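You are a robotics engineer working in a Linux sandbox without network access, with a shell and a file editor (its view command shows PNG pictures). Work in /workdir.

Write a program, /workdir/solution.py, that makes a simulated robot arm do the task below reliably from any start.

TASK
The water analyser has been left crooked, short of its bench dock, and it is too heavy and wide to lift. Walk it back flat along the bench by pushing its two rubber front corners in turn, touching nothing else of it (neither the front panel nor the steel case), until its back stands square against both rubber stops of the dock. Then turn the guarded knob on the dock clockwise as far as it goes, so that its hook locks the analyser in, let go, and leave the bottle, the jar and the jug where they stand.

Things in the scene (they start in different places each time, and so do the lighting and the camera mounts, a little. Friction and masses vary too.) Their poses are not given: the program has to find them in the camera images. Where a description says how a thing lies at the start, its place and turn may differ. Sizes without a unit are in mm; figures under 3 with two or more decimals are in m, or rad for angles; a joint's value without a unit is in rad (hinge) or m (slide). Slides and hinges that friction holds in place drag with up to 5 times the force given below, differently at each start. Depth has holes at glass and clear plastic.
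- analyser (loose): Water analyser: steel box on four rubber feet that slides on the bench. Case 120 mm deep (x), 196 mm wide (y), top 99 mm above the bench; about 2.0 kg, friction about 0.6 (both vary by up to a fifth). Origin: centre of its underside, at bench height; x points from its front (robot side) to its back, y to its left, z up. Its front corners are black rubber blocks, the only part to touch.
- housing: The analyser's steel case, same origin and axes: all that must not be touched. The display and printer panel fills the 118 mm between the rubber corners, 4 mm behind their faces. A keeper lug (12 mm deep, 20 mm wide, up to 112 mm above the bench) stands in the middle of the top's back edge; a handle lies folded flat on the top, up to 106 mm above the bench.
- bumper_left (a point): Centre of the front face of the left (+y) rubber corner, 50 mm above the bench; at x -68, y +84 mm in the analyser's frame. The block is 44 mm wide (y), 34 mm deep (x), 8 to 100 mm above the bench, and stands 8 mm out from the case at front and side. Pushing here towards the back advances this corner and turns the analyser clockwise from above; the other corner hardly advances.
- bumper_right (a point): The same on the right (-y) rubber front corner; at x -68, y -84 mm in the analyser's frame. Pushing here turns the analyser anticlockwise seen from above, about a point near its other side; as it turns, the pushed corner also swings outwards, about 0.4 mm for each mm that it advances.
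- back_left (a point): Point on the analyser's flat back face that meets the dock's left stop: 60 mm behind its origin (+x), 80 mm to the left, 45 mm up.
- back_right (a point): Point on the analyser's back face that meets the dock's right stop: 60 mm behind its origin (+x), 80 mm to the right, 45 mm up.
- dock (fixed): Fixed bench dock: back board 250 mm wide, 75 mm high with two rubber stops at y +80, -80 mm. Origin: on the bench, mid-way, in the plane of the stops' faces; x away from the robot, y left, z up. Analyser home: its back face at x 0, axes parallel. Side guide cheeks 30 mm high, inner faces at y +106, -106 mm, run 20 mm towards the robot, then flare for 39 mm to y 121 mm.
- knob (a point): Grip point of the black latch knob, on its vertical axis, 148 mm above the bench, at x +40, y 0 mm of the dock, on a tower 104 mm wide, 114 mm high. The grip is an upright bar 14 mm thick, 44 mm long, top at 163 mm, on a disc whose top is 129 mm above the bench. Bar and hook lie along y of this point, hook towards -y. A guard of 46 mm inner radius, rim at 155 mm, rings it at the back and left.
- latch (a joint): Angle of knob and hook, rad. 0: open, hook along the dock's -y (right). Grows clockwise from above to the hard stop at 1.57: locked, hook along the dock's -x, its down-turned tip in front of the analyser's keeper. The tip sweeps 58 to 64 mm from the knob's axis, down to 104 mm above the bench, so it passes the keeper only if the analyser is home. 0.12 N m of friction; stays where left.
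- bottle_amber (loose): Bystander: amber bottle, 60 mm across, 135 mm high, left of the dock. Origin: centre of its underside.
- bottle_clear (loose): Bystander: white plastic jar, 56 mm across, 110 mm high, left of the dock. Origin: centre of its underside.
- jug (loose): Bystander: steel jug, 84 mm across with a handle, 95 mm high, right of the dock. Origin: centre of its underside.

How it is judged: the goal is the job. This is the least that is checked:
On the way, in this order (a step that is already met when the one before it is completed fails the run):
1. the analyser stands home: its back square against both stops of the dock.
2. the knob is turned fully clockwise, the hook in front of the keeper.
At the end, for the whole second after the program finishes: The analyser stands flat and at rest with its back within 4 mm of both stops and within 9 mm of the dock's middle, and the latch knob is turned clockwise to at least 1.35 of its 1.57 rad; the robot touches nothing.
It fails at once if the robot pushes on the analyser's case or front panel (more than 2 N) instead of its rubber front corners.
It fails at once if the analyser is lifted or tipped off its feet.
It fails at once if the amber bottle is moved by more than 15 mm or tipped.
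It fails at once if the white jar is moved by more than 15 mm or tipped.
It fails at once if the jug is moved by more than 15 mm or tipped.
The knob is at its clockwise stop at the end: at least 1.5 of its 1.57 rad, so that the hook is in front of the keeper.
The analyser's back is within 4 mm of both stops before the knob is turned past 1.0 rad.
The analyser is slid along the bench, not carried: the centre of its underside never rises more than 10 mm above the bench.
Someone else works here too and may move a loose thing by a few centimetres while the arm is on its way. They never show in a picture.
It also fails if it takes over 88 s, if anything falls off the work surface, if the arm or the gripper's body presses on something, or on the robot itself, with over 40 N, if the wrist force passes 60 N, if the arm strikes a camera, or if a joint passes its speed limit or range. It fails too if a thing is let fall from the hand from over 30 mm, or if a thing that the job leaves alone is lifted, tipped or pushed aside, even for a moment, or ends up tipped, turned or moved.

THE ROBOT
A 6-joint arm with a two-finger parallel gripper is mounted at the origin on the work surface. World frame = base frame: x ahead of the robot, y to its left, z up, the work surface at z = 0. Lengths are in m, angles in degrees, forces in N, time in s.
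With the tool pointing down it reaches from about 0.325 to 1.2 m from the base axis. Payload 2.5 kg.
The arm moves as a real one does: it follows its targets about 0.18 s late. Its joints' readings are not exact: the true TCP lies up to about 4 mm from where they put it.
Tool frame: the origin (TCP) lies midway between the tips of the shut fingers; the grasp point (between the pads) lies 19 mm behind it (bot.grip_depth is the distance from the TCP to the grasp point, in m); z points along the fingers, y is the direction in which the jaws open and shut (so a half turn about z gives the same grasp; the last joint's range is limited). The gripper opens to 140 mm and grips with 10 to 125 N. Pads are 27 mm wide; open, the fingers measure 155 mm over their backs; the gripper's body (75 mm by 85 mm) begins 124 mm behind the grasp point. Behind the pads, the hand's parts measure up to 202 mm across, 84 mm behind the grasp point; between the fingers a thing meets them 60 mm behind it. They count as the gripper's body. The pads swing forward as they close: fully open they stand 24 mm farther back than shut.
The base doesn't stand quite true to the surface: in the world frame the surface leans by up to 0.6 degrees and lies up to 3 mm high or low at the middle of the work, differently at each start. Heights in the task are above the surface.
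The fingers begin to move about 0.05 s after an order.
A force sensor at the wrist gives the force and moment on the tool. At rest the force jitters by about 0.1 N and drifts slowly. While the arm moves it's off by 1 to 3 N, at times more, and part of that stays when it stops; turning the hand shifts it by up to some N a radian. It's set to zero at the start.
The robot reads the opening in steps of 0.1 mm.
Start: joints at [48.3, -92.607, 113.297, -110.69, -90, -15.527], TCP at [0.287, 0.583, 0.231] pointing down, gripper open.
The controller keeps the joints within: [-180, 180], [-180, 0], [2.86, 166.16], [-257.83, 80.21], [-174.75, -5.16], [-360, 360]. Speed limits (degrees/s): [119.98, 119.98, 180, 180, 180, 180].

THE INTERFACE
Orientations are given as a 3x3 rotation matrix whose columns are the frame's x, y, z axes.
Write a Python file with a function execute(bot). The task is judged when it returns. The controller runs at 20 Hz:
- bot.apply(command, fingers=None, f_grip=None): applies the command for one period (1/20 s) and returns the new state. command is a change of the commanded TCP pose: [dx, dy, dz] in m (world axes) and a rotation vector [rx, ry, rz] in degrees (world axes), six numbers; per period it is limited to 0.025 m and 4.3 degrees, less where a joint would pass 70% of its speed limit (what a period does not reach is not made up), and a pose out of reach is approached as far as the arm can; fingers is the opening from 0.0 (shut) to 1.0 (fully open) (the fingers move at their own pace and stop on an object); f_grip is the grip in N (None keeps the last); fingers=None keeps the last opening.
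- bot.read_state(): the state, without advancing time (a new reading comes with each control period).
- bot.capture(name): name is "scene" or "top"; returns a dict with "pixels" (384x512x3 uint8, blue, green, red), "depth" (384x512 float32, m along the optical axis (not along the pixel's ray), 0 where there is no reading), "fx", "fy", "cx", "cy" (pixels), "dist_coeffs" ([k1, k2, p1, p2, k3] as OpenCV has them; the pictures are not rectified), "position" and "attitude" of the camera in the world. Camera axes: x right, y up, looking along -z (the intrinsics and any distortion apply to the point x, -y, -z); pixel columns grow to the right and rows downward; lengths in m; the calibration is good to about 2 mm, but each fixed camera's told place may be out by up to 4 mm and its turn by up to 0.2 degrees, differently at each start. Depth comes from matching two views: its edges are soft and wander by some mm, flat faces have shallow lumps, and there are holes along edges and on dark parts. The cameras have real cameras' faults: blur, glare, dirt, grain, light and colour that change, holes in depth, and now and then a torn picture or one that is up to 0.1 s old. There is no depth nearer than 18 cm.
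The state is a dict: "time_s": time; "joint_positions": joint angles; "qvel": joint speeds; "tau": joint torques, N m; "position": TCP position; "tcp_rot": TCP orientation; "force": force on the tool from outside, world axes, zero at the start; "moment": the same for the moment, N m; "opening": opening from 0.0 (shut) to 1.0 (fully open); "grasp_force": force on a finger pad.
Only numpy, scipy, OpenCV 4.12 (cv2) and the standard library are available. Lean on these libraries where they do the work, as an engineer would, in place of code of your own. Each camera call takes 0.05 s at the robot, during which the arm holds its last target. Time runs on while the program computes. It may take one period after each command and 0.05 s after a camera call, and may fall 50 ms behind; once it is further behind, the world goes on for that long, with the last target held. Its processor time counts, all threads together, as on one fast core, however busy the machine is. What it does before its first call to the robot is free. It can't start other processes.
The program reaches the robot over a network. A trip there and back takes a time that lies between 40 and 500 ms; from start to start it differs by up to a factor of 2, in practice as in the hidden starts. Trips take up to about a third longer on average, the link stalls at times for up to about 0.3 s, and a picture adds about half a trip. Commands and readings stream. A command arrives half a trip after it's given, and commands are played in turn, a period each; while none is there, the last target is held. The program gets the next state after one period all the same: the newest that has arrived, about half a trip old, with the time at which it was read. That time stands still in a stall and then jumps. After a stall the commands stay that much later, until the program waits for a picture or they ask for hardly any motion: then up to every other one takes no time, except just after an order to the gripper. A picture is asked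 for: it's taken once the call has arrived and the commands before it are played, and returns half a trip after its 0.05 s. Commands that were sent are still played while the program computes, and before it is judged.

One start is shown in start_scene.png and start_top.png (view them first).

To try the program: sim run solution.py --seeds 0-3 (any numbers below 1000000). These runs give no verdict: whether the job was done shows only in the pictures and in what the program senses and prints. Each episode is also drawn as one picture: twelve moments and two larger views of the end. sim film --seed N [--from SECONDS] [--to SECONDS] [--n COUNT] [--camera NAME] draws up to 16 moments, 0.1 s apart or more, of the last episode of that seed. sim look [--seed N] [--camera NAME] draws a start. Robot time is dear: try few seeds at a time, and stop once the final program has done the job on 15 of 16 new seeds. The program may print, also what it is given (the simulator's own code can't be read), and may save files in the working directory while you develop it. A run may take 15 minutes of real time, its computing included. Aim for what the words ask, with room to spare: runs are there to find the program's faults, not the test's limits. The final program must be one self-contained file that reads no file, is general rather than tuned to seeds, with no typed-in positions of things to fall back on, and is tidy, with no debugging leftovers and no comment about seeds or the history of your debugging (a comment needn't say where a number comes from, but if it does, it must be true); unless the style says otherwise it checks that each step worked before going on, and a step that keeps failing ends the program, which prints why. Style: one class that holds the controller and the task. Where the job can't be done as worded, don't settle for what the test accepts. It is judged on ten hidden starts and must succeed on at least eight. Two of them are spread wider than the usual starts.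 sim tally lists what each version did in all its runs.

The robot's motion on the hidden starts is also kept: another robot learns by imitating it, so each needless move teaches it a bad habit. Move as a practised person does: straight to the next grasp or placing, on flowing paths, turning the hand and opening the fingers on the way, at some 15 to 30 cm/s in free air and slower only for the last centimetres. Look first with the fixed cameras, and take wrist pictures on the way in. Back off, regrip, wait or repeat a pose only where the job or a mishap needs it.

View /workdir/start_scene.png

View /workdir/start_top.png

```bash
cd /workdir; ls -la; sim --help; sim run --help; sim look --help; sim film --help; nproc; python3 -c "import matplotlib; print(1)"
```

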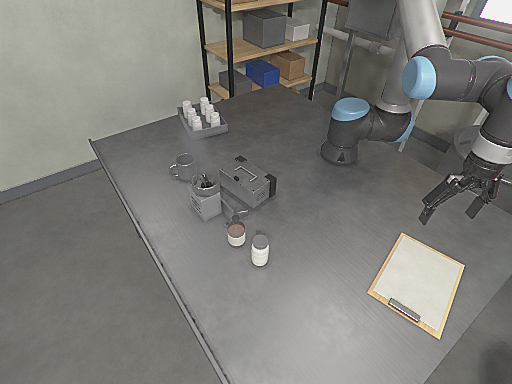

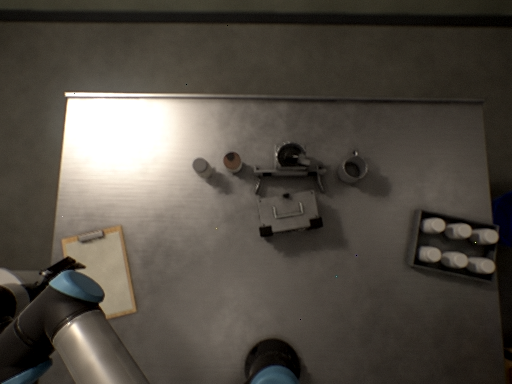

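```text
total 556
drwxr-xr-x  3 agent agent   4096 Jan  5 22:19 .
drwxr-xr-x 23 root  root    4096 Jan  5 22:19 ..
drwxr-xr-x  2 agent agent   4096 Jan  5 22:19 pics
-rw-r--r--  1 agent agent 314232 Jan  1  1970 start_scene.png
-rw-r--r--  1 agent agent 240900 Jan  1  1970 start_top.png
usage: sim [-h] {run,look,film,tally} ...

positional arguments:
  {run,look,film,tally}

options:
  -h, --help            show this help message and exit
usage: sim run [-h] [--seeds SEEDS] [--film] program

positional arguments:
  program

options:
  -h, --help     show this help message and exit
  --seeds SEEDS
  --film
usage: sim look [-h] [--seed SEED] [--camera CAMERA]

options:
  -h, --help       show this help message and exit
  --seed SEED
  --camera CAMERA
usage: sim film [-h] [--seed SEED] [--from START] [--to STOP] [--n N]
                [--camera CAMERA]

options:
  -h, --help       show this help message and exit
  --seed SEED
  --from START
  --to STOP
  --n N
  --camera CAMERA
4
Traceback (most recent call last):
  File "<string>", line 1, in <module>
    import matplotlib; print(1)
    ^^^^^^^^^^^^^^^^^
ModuleNotFoundError: No module named 'matplotlib'
```

```bash
cd /workdir; mkdir -p data; cat > grab.py <<'E'
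import pickle, os, numpy as np
def execute(bot):
    s=bot.read_state(); d={'state':s,'top':[],'scene':[]}
    for i in range(3):
        for n in ('top','scene'):
            d[n].append(bot.capture(n)); print(n,bot.read_state()['time_s'],end='; ')
    c=d['top'][0]
    tag='%.5f'%c['position'][0]
    print(tag)
    for n in ('top','scene'):
        print({k:v for k,v in d[n][0].items() if k not in('pixels','depth')})
    print(s)
    pickle.dump(d,open('data/g_%s.pkl'%tag,'wb'))
E
sim run grab.py --seeds 0-7; ls data pics
```

```text
seed 0: ran (2.18 s)
  peaks (forces smoothed over 0.04 s; joint_speed as a share of its limit): {'wrist_N': 0.04, 'joint_speed': 0.0}
  printed:
    top 0.1083; scene 0.2583; top 0.4167; scene 0.55; top 0.6917; scene 0.8417; 0.42034
    {'fx': 345.12, 'fy': 344.74666666666667, 'cx': 263.21733333333333, 'cy': 191.98, 'dist_coeffs': array([-5.457e-02,  6.415e-02,  2.800e-04, -1.000e-05, -2.073e-02]), 'position': array([0.42034067, 0.03689852, 1.24238568]), 'attitude': array([[-0.00590523,  0.99068284, -0.13606113],
           [-0.99997648, -0.0063251 , -0.00265378],
           [-0.00348965,  0.13604226,  0.99069689]])}
    {'fx': 292.944, 'fy': 292.98400000000004, 'cx': 257.092, 'cy': 187.996, 'dist_coeffs': array([-0.03299,  0.0374 ,  0.00034, -0.00014, -0.01302]), 'position': array([1.01630404, 0.68988134, 0.89130002]), 'attitude': array([[-0.81873847, -0.40238511,  0.40957728],
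           [ 0.57407717, -0.58628731,  0.57157903],
           [ 0.01013507,  0.70310271,  0.71101608]])}
    {'time_s': 0.0, 'joint_positions': array([  48.30018263,  -92.60724644,  113.29696944, -110.68966722,
            -90.00018437,  -15.52756342]), 'qvel': array([ 0.06371837, -0.03096497, -0.12024815, -0.04823195, -0.1143224 ,
           -0.02200504]), 'tau': array([-1.88426121e-02, -4.00052250e+01, -4.47019256e+01, -4.26927997e+00,
           -6.40897628e-03,  1.79776034e-03]), 'position': array([0.2867107 , 0.58336182, 0.231211  ]), 'tcp_rot': array([[ 4.41071295e-01,  8.97472068e-01,  1.75498975e-06],
           [ 8.97472068e-01, -4.41071295e-01, -2.86733784e-06],
           [-1.79928001e-06,  2.83975470e-06, -1.00000000e+00]]), 'force': array([0., 0., 0.]), 'moment': array([-4.14164600e-05, -5.82742824e-04,  3.52507195e-04]), 'grasp_force': 0.0, 'opening': 0.9998999999999999}
seed 1: ran (2.25 s)
  peaks (forces smoothed over 0.04 s; joint_speed as a share of its limit): {'wrist_N': 0.03, 'joint_speed': 0.0}
  printed:
    top 0.125; scene 0.2833; top 0.4417; scene 0.6; top 0.7583; scene 0.9167; 0.41556
    {'fx': 345.12, 'fy': 344.74666666666667, 'cx': 263.21733333333333, 'cy': 191.98, 'dist_coeffs': array([-5.457e-02,  6.415e-02,  2.800e-04, -1.000e-05, -2.073e-02]), 'position': array([0.41555619, 0.05432379, 1.26358112]), 'attitude': array([[-0.02007349,  0.99039891, -0.13677373],
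           [-0.9997972 , -0.02010558,  0.00114692],
           [-0.00161401,  0.13676901,  0.99060165]])}
    {'fx': 292.944, 'fy': 292.98400000000004, 'cx': 257.092, 'cy': 187.996, 'dist_coeffs': array([-0.03299,  0.0374 ,  0.00034, -0.00014, -0.01302]), 'position': array([1.02508015, 0.67329745, 0.84445927]), 'attitude': array([[-0.80325102, -0.41043337,  0.43166219],
           [ 0.5955257 , -0.56762048,  0.56846823],
           [ 0.01170197,  0.71368862,  0.70036535]])}
    {'time_s': 0.0, 'joint_positions': array([  48.30036981,  -92.60706722,  113.29670158, -110.68985211,
            -90.00013078,  -15.52705497]), 'qvel': array([-0.02172779,  0.01808225, -0.09306633,  0.01189174,  0.15145211,
            0.08386799]), 'tau': array([-4.36590706e-01, -3.92085163e+01, -4.48728029e+01, -4.29116840e+00,
           -6.49486015e-03,  4.05557758e-03]), 'position': array([0.28671117, 0.58336593, 0.23121248]), 'tcp_rot': array([[ 4.41076327e-01,  8.97469595e-01,  4.23245683e-06],
           [ 8.97469595e-01, -4.41076327e-01,  1.31911904e-06],
           [ 3.05070574e-06,  3.21666914e-06, -1.00000000e+00]]), 'force': array([0., 0., 0.]), 'moment': array([0.00675432, 0.00450262, 0.0025451 ]), 'grasp_force': 0.0, 'opening': 0.9998999999999999}
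seed 2: ran (2.19 s)
  peaks (forces smoothed over 0.04 s; joint_speed as a share of its limit): {'wrist_N': 0.05, 'joint_speed': 0.0}
  printed:
    top 0.1167; scene 0.2667; top 0.4083; scene 0.5583; top 0.7083; scene 0.8583; 0.41254
    {'fx': 345.12, 'fy': 344.74666666666667, 'cx': 263.21733333333333, 'cy': 191.98, 'dist_coeffs': array([-5.457e-02,  6.415e-02,  2.800e-04, -1.000e-05, -2.073e-02]), 'position': array([0.41254404, 0.06276591, 1.26470559]), 'attitude': array([[ 0.01477529,  0.98984375, -0.14138965],
           [-0.99968037,  0.01752495,  0.01822196],
           [ 0.02051474,  0.14107522,  0.9897863 ]])}
    {'fx': 292.944, 'fy': 292.98400000000004, 'cx': 257.092, 'cy': 187.996, 'dist_coeffs': array([-0.03299,  0.0374 ,  0.00034, -0.00014, -0.01302]), 'position': array([1.0345536 , 0.69330531, 0.87758215]), 'attitude': array([[-0.80988663, -0.4205542 ,  0.40892275],
           [ 0.58635272, -0.56074135,  0.58460211],
           [-0.01655698,  0.71323439,  0.70073002]])}
    {'time_s': 0.0, 'joint_positions': array([  48.30063964,  -92.60705739,  113.29683055, -110.68967427,
            -90.0003417 ,  -15.5269051 ]), 'qvel': array([-0.04113447, -0.05118967,  0.07045992,  0.02365851,  0.0646407 ,
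           -0.09641221]), 'tau': array([ 7.85649011e-02, -4.01985913e+01, -4.46620898e+01, -4.26382851e+00,
           -5.01721626e-03, -3.24786889e-03]), 'position': array([0.28670783, 0.58336462, 0.23121053]), 'tcp_rot': array([[ 4.41074448e-01,  8.97470518e-01,  3.30463053e-06],
           [ 8.97470518e-01, -4.41074448e-01, -5.25608150e-06],
           [-3.25959010e-06,  5.28413172e-06, -1.00000000e+00]]), 'force': array([0., 0., 0.]), 'moment': array([-0.00010369,  0.00098126,  0.00073996]), 'grasp_force': 0.0, 'opening': 0.9998999999999999}
seed 3: ran (2.28 s)
  peaks (forces smoothed over 0.04 s; joint_speed as a share of its limit): {'wrist_N': 0.04, 'joint_speed': 0.0}
  printed:
    top 0.1333; scene 0.2833; top 0.4583; scene 0.6167; top 0.775; scene 0.95; 0.41548
    {'fx': 345.12, 'fy': 344.74666666666667, 'cx': 263.21733333333333, 'cy': 191.98, 'dist_coeffs': array([-5.457e-02,  6.415e-02,  2.800e-04, -1.000e-05, -2.073e-02]), 'position': array([0.41547785, 0.05097924, 1.26298683]), 'attitude': array([[ 0.02331869,  0.99247604, -0.12019792],
           [-0.99966378,  0.02178443, -0.01406291],
           [-0.01133866,  0.12048543,  0.99265034]])}
    {'fx': 292.944, 'fy': 292.98400000000004, 'cx': 257.092, 'cy': 187.996, 'dist_coeffs': array([-0.03299,  0.0374 ,  0.00034, -0.00014, -0.01302]), 'position': array([1.02597463, 0.68096422, 0.8780631 ]), 'attitude': array([[-0.81022873, -0.42204103,  0.40670724],
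           [ 0.58599111, -0.56909829,  0.57683755],
           [-0.01199272,  0.70569718,  0.70841207]])}
    {'time_s': 0.0, 'joint_positions': array([  48.30045283,  -92.60709159,  113.29662804, -110.68969588,
            -89.99986496,  -15.52716267]), 'qvel': array([-0.0590957 ,  0.05580853,  0.02295868,  0.08828199, -0.04104242,
           -0.04659354]), 'tau': array([ 5.02668905e-01, -4.03985051e+01, -4.46198622e+01, -4.25281101e+00,
            1.76890294e-02, -6.30529465e-04]), 'position': array([0.28670889, 0.58336725, 0.23121326]), 'tcp_rot': array([[ 4.41073340e-01,  8.97471063e-01,  9.13316907e-08],
           [ 8.97471063e-01, -4.41073340e-01,  3.64553081e-06],
           [ 3.31204238e-06, -1.52597890e-06, -1.00000000e+00]]), 'force': array([0., 0., 0.]), 'moment': array([-0.0053173 ,  0.00083284,  0.00405351]), 'grasp_force': 0.0, 'opening': 0.9998999999999999}
seed 4: ran (2.09 s)
  peaks (forces smoothed over 0.04 s; joint_speed as a share of its limit): {'wrist_N': 0.03, 'joint_speed': 0.0}
  printed:
    top 0.1083; scene 0.2417; top 0.375; scene 0.5083; top 0.6417; scene 0.7667; 0.41320
    {'fx': 345.12, 'fy': 344.74666666666667, 'cx': 263.21733333333333, 'cy': 191.98, 'dist_coeffs': array([-5.457e-02,  6.415e-02,  2.800e-04, -1.000e-05, -2.073e-02]), 'position': array([0.41319701, 0.04305764, 1.27060375]), 'attitude': array([[ 0.01316524,  0.98985176, -0.14149262],
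           [-0.99984091,  0.01132866, -0.01377772],
           [-0.01203498,  0.1416515 ,  0.98984343]])}
    {'fx': 292.944, 'fy': 292.98400000000004, 'cx': 257.092, 'cy': 187.996, 'dist_coeffs': array([-0.03299,  0.0374 ,  0.00034, -0.00014, -0.01302]), 'position': array([1.03757642, 0.71071295, 0.871038  ]), 'attitude': array([[-0.79657926, -0.41731174,  0.43739273],
           [ 0.60453041, -0.54734838,  0.57875101],
           [-0.00211339,  0.72543825,  0.68828401]])}
    {'time_s': 0.0, 'joint_positions': array([  48.30041631,  -92.60706054,  113.2967784 , -110.68954841,
            -90.00008412,  -15.52717358]), 'qvel': array([-0.00757798,  0.03431079, -0.04593904, -0.04999537, -0.08336713,
            0.03511923]), 'tau': array([-3.06866513e-01, -3.92738553e+01, -4.48660264e+01, -4.28947487e+00,
           -8.68792513e-03, -2.44664089e-03]), 'position': array([0.28670871, 0.58336437, 0.2312109 ]), 'tcp_rot': array([[ 4.41073741e-01,  8.97470866e-01, -8.71240040e-07],
           [ 8.97470866e-01, -4.41073741e-01, -3.18487144e-06],
           [-3.24261043e-06,  6.22850605e-07, -1.00000000e+00]]), 'force': array([0., 0., 0.]), 'moment': array([ 0.00094325, -0.00176419,  0.00825553]), 'grasp_force': 0.0, 'opening': 0.9998999999999999}
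seed 5: ran (2.01 s)
  peaks (forces smoothed over 0.04 s; joint_speed as a share of its limit): {'wrist_N': 0.03, 'joint_speed': 0.0}
  printed:
    top 0.0917; scene 0.2167; top 0.3417; scene 0.45; top 0.575; scene 0.6917; 0.41424
    {'fx': 345.12, 'fy': 344.74666666666667, 'cx': 263.21733333333333, 'cy': 191.98, 'dist_coeffs': array([-5.457e-02,  6.415e-02,  2.800e-04, -1.000e-05, -2.073e-02]), 'position': array([0.41424056, 0.05535742, 1.25297731]), 'attitude': array([[-0.01477817,  0.99125617, -0.13112133],
           [-0.99985583, -0.01355329,  0.01022913],
           [ 0.00836256,  0.13125359,  0.99131355]])}
    {'fx': 292.944, 'fy': 292.98400000000004, 'cx': 257.092, 'cy': 187.996, 'dist_coeffs': array([-0.03299,  0.0374 ,  0.00034, -0.00014, -0.01302]), 'position': array([1.0216847 , 0.67385324, 0.87626551]), 'attitude': array([[-0.83331448, -0.37682241,  0.4044649 ],
           [ 0.55233121, -0.59765934,  0.58114848],
           [ 0.02274245,  0.70767803,  0.70616895]])}
    {'time_s': 0.0, 'joint_positions': array([  48.30046381,  -92.60726377,  113.29672401, -110.68999738,
            -90.00005842,  -15.52741949]), 'qvel': array([ 0.02974571,  0.12965553, -0.06201355, -0.0933615 ,  0.04046572,
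           -0.00400287]), 'tau': array([-2.47241211e-02, -4.02048000e+01, -4.46677572e+01, -4.26017991e+00,
           -1.61028497e-02,  1.92431036e-03]), 'position': array([0.28671022, 0.58336709, 0.23121468]), 'tcp_rot': array([[ 4.41069145e-01,  8.97473125e-01,  6.99755721e-06],
           [ 8.97473125e-01, -4.41069145e-01,  6.32132101e-06],
           [ 8.75962229e-06,  3.49197988e-06, -1.00000000e+00]]), 'force': array([0., 0., 0.]), 'moment': array([-0.00794505, -0.00279436, -0.00067782]), 'grasp_force': 0.0, 'opening': 0.9998999999999999}
seed 6: ran (2.27 s)
  peaks (forces smoothed over 0.04 s; joint_speed as a share of its limit): {'wrist_N': 0.04, 'joint_speed': 0.0}
  printed:
    top 0.125; scene 0.2833; top 0.4417; scene 0.6083; top 0.775; scene 0.925; 0.45101
    {'fx': 345.12, 'fy': 344.74666666666667, 'cx': 263.21733333333333, 'cy': 191.98, 'dist_coeffs': array([-5.457e-02,  6.415e-02,  2.800e-04, -1.000e-05, -2.073e-02]), 'position': array([0.45101463, 0.03744451, 1.25797487]), 'attitude': array([[ 1.19043462e-02,  9.93608861e-01, -1.12248464e-01],
           [-9.99929120e-01,  1.18521946e-02, -1.13192460e-03],
           [ 2.05700332e-04,  1.12253983e-01,  9.93679526e-01]])}
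    {'fx': 292.944, 'fy': 292.98400000000004, 'cx': 257.092, 'cy': 187.996, 'dist_coeffs': array([-0.03299,  0.0374 ,  0.00034, -0.00014, -0.01302]), 'position': array([1.02360002, 0.68582107, 0.87825984]), 'attitude': array([[-0.81098245, -0.40954366,  0.41782945],
           [ 0.58502072, -0.57694441,  0.56998763],
           [ 0.00762955,  0.70668886,  0.70748332]])}
    {'time_s': 0.0, 'joint_positions': array([  48.30015923,  -92.60729755,  113.29671462, -110.68978381,
            -90.0004051 ,  -15.52694216]), 'qvel': array([-0.05474704,  0.11059951,  0.00267683, -0.05308374, -0.0481589 ,
            0.03540732]), 'tau': array([-3.82143896e-01, -3.94198494e+01, -4.48321756e+01, -4.28094983e+00,
           -8.18739057e-03,  1.90881863e-03]), 'position': array([0.28671409, 0.58336316, 0.23121471]), 'tcp_rot': array([[ 4.41081393e-01,  8.97467105e-01,  9.53711517e-06],
           [ 8.97467105e-01, -4.41081393e-01,  7.58237842e-08],
           [ 4.27469339e-06,  8.52580268e-06, -1.00000000e+00]]), 'force': array([0., 0., 0.]), 'moment': array([ 0.0009827 , -0.00531695,  0.00366623]), 'grasp_force': 0.0, 'opening': 0.9998999999999999}
seed 7: ran (2.15 s)
  peaks (forces smoothed over 0.04 s; joint_speed as a share of its limit): {'wrist_N': 0.03, 'joint_speed': 0.0}
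  printed:
    top 0.1083; scene 0.2583; top 0.4; scene 0.5333; top 0.6833; scene 0.825; 0.39655
    {'fx': 345.12, 'fy': 344.74666666666667, 'cx': 263.21733333333333, 'cy': 191.98, 'dist_coeffs': array([-5.457e-02,  6.415e-02,  2.800e-04, -1.000e-05, -2.073e-02]), 'position': array([0.39655484, 0.0351414 , 1.24641298]), 'attitude': array([[ 0.02879675,  0.98804948, -0.15142315],
           [-0.99937283,  0.0253352 , -0.02474032],
           [-0.02060833,  0.15204062,  0.98815937]])}
    {'fx': 292.944, 'fy': 292.98400000000004, 'cx': 257.092, 'cy': 187.996, 'dist_coeffs': array([-0.03299,  0.0374 ,  0.00034, -0.00014, -0.01302]), 'position': array([1.00693533, 0.66908111, 0.85586219]), 'attitude': array([[-0.81310846, -0.41827383,  0.40484767],
           [ 0.58186022, -0.56354004,  0.58639689],
           [-0.0171266 ,  0.71236903,  0.70159607]])}
    {'time_s': 0.0, 'joint_positions': array([  48.30023534,  -92.60705639,  113.29666658, -110.69007183,
            -90.00008689,  -15.52736103]), 'qvel': array([-0.05111108,  0.00704961,  0.00349332,  0.01704476,  0.08824142,
           -0.10013354]), 'tau': array([ 2.23054500e-01, -4.04239690e+01, -4.46145544e+01, -4.24695365e+00,
           -5.33619744e-03, -5.98634208e-03]), 'position': array([0.28671348, 0.58336674, 0.23121322]), 'tcp_rot': array([[ 4.41073639e-01,  8.97470916e-01,  6.49213406e-06],
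           [ 8.97470916e-01, -4.41073639e-01,  5.00685354e-06],
           [ 7.35701463e-06,  3.61811039e-06, -1.00000000e+00]]), 'force': array([0., 0., 0.]), 'moment': array([ 0.00626563, -0.00218393, -0.00578508]), 'grasp_force': 0.0, 'opening': 0.9998999999999999}
8 run
data:
g_0.39655.pkl
g_0.41254.pkl
g_0.41320.pkl
g_0.41424.pkl
g_0.41548.pkl
g_0.41556.pkl
g_0.42034.pkl
g_0.45101.pkl

pics:
```

```bash
cd /workdir; i=0; for t in 0.42034 0.41556 0.41254 0.41548 0.41320 0.41424 0.45101 0.39655; do mv data/g_$t.pkl data/s$i.pkl; i=$((i+1)); done
cat > viz.py <<'E'
import pickle,numpy as np,cv2
def load(i): return pickle.load(open(f'data/s{i}.pkl','rb'))
def K(c): return np.array([[c['fx'],0,c['cx']],[0,c['fy'],c['cy']],[0,0,1]])
def cloud(c):
    u,v=np.meshgrid(np.arange(512.),np.arange(384.))
    n=cv2.undistortPoints(np.stack([u,v],-1).reshape(-1,1,2),K(c),c['dist_coeffs']).reshape(384,512,2)
    r=np.dstack([n[...,0],-n[...,1],-np.ones((384,512))])@c['attitude'].T
    return c['position']+r*c['depth'][...,None]
def proj(c,P):
    p=(P-c['position'])@c['attitude']*[1,-1,-1]
    return cv2.projectPoints(p.reshape(-1,3),np.zeros(3),np.zeros(3),K(c),c['dist_coeffs'])[0].reshape(-1,2)
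if __name__=='__main__':
  for cam in('top','scene'):
   for g in range(2):
    rows=[]
    for i in range(4*g,4*g+4):
        c=load(i)[cam][0];P=cloud(c)
        u,v=proj(c,np.array([.63,0,.05]))[0].astype(int)
        sl=np.s_[v-60:v+60,u-75:u+75]
        h=cv2.applyColorMap(np.clip((P[...,2]+.02)/.19*255,0,255).astype('u1'),cv2.COLORMAP_TURBO);h[c['depth']==0]=0
        rows.append(np.hstack([cv2.resize(c['pixels'][sl],None,fx=3.3,fy=3.3,interpolation=cv2.INTER_CUBIC),cv2.resize(h[sl],None,fx=3.3,fy=3.3,interpolation=cv2.INTER_NEAREST)]))
    cv2.imwrite(f'pics/v_{cam}{g}.png',np.vstack([np.hstack(rows[:2]),np.hstack(rows[2:])]))
E
python3 viz.py
```

View /workdir/pics/v_top0.png

View /workdir/pics/v_top1.png

View /workdir/pics/v_scene0.png

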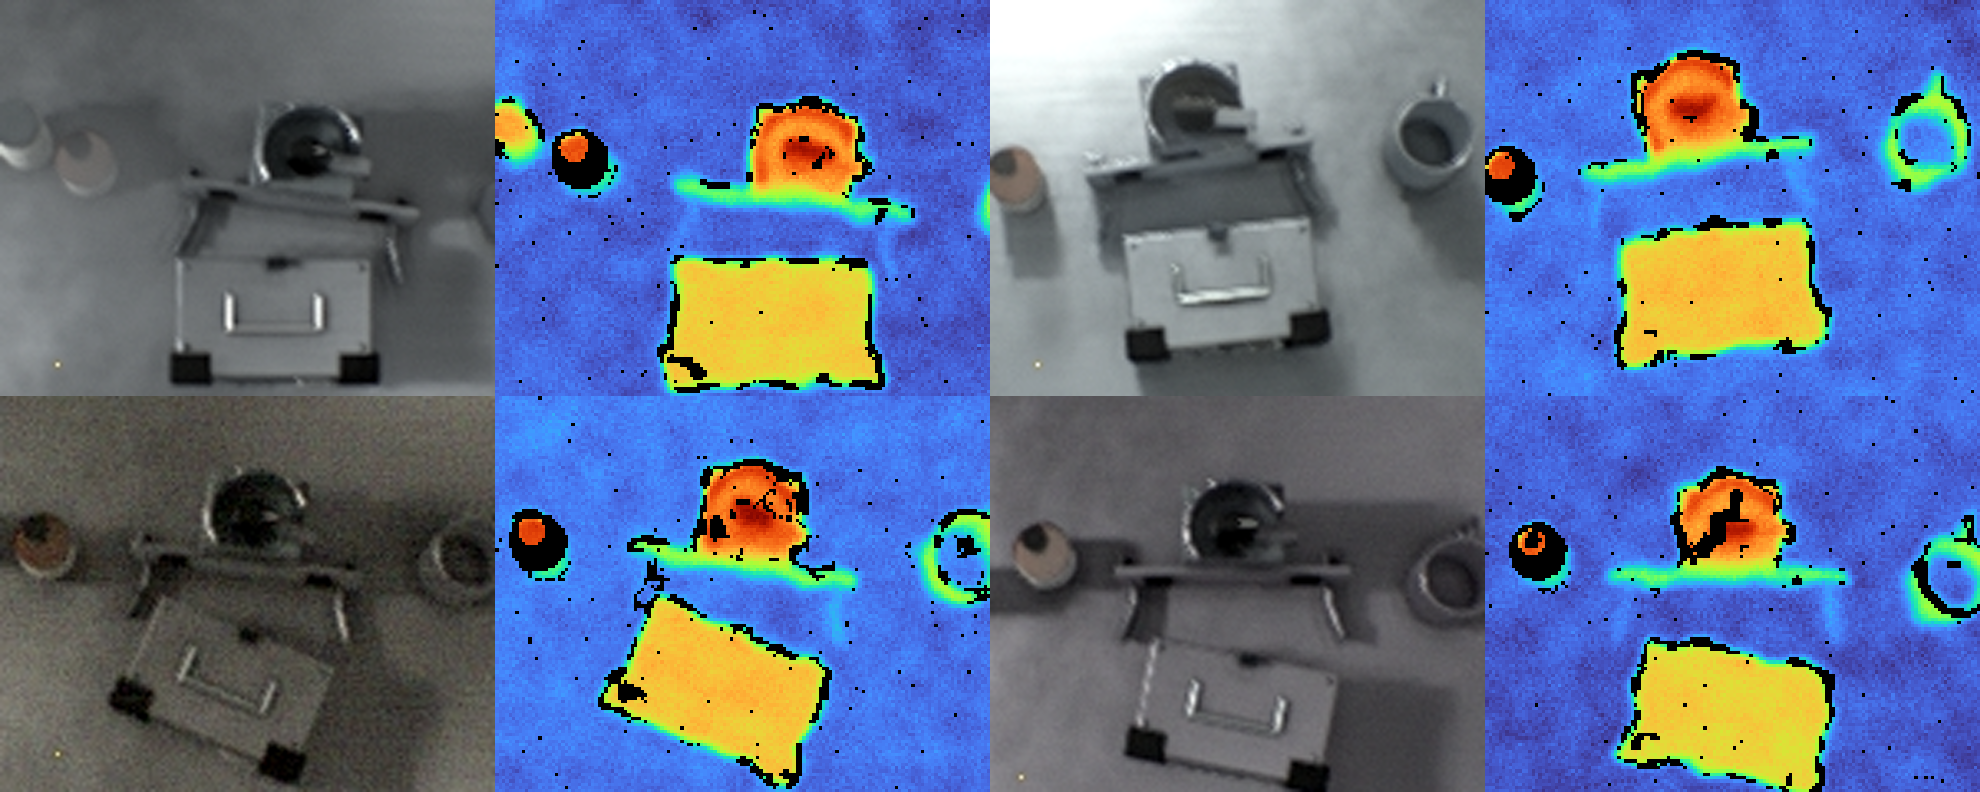

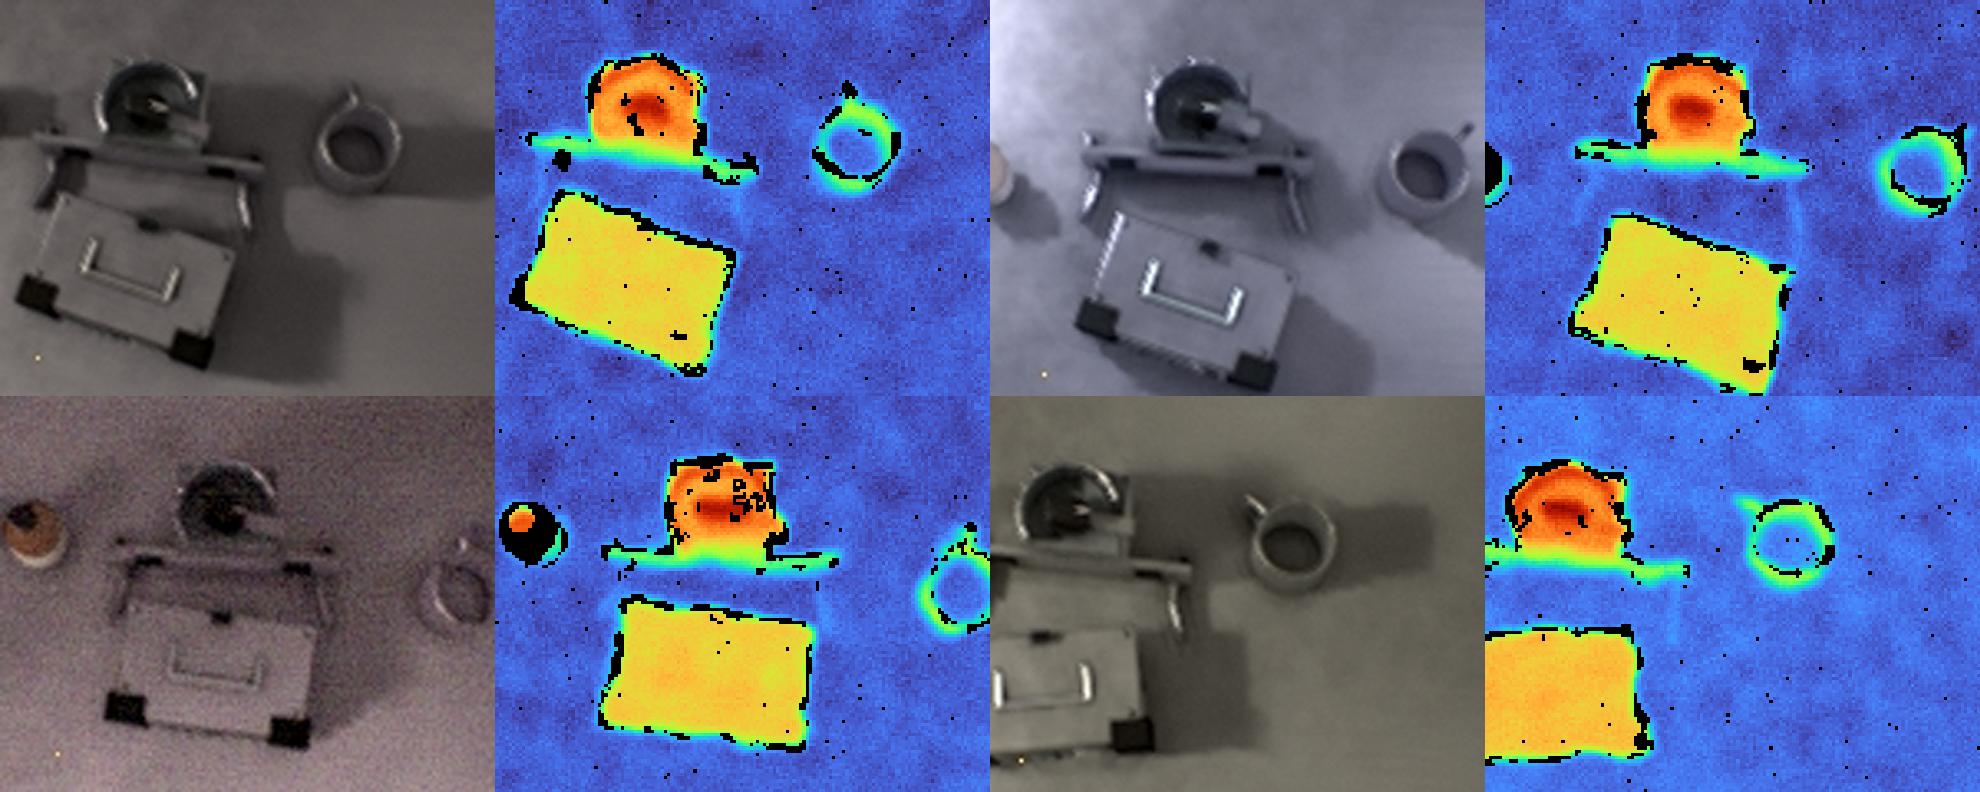

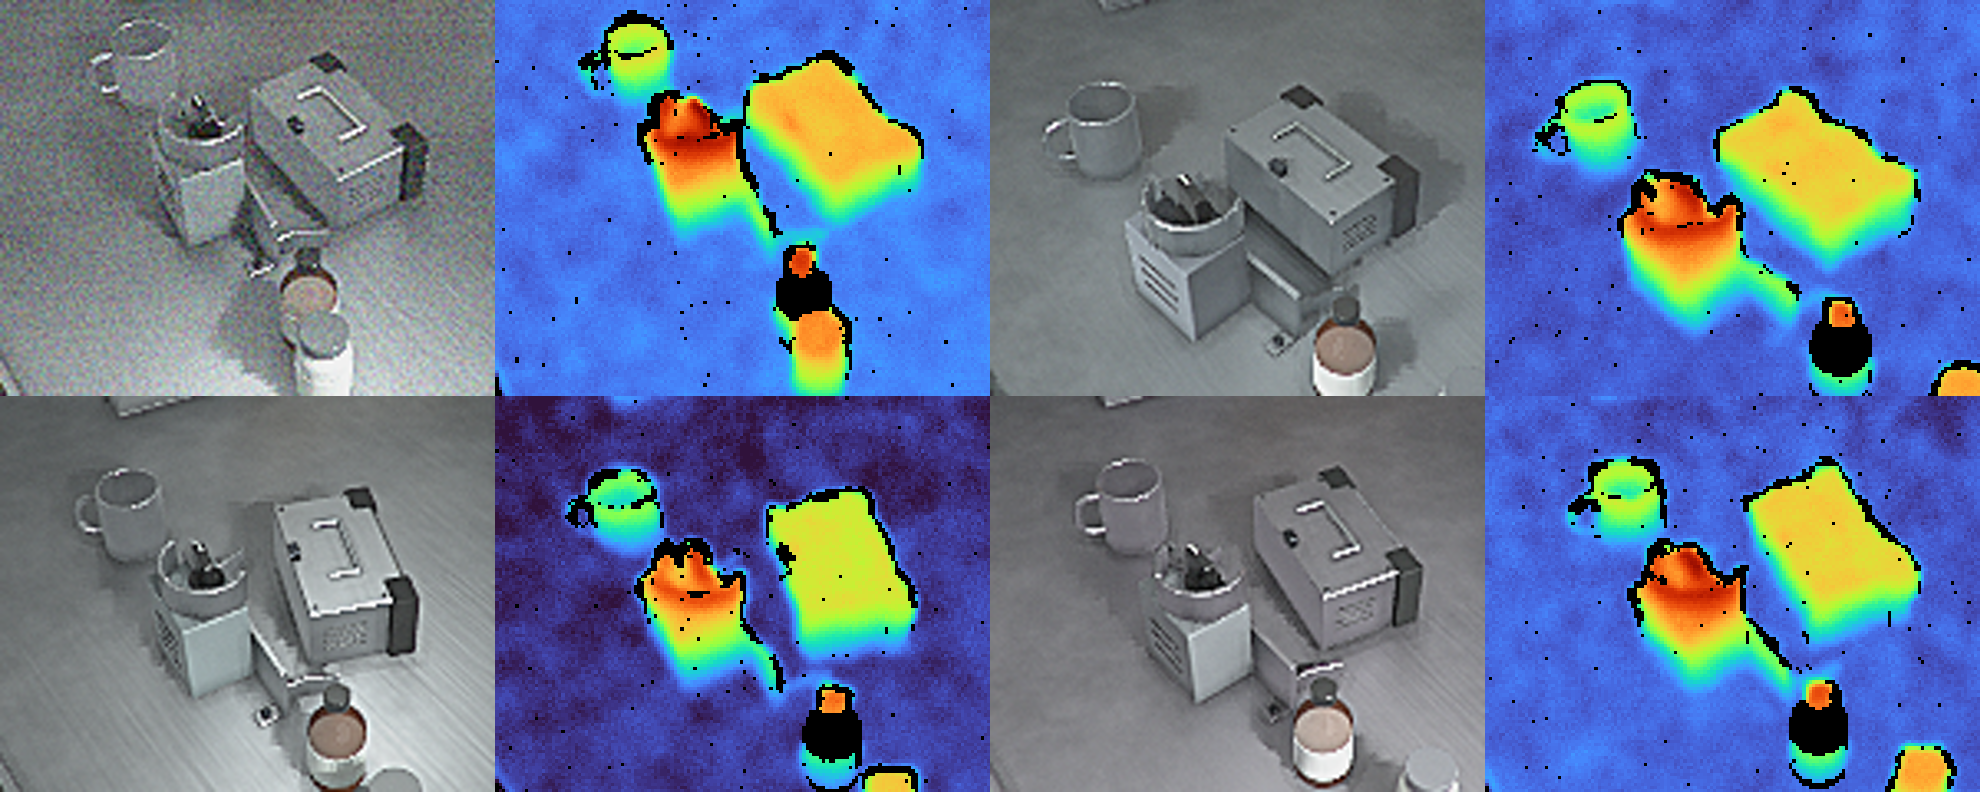

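```bash
cd /workdir; sim look --seed 1; sim look --seed 1 --camera top; ls pics; cat > v2.py <<'E'
from viz import *
rows=[]
for i in (1,3,5):
    d=load(i);r=[]
    for cam in('top','scene'):
        c=d[cam][0]
        im=np.mean([x['pixels'] for x in d[cam]],0)
        u,v=proj(c,np.array([.68,0,.07]))[0].astype(int)
        a=im[v-40:v+40,u-55:u+55]; a=np.clip((a/np.percentile(a,98))**.8*255,0,255).astype('u1')
        r.append(cv2.resize(a,None,fx=8,fy=8,interpolation=cv2.INTER_CUBIC))
        D=[x['depth'][v-40:v+40,u-55:u+55] for x in d[cam]];m=(D[0]>0)&(D[1]>0)
        print(cam,np.percentile(abs(D[0]-D[1])[m],[50,90,99]),np.mean((D[0]-D[1])[m]),((D[0]==0)&(D[1]==0)).sum(),(D[0]==0).sum())
    rows.append(np.hstack(r))
cv2.imwrite('pics/v2.png',np.vstack(rows))
E
python3 v2.py
```

View /workdir/pics/v2.png

```text
picture: /workdir/pics/look_1.png
picture: /workdir/pics/look_2.png
look_1.png
look_2.png
v_scene0.png
v_scene1.png
v_top0.png
v_top1.png
top [0.00316674 0.00830883 0.0187974 ] -0.00036052294 191 414
scene [0.00304139 0.00801525 0.0186147 ] -2.514345e-06 400 543
top [0.00315881 0.00824695 0.01921948] -0.00039741182 187 484
scene [0.00319004 0.0089469  0.02230822] -0.00012972901 407 632
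top [0.00314504 0.00820036 0.020852  ] 0.00035359376 170 386
scene [0.0030964  0.0084649  0.02007733] 0.00047241384 270 475
```

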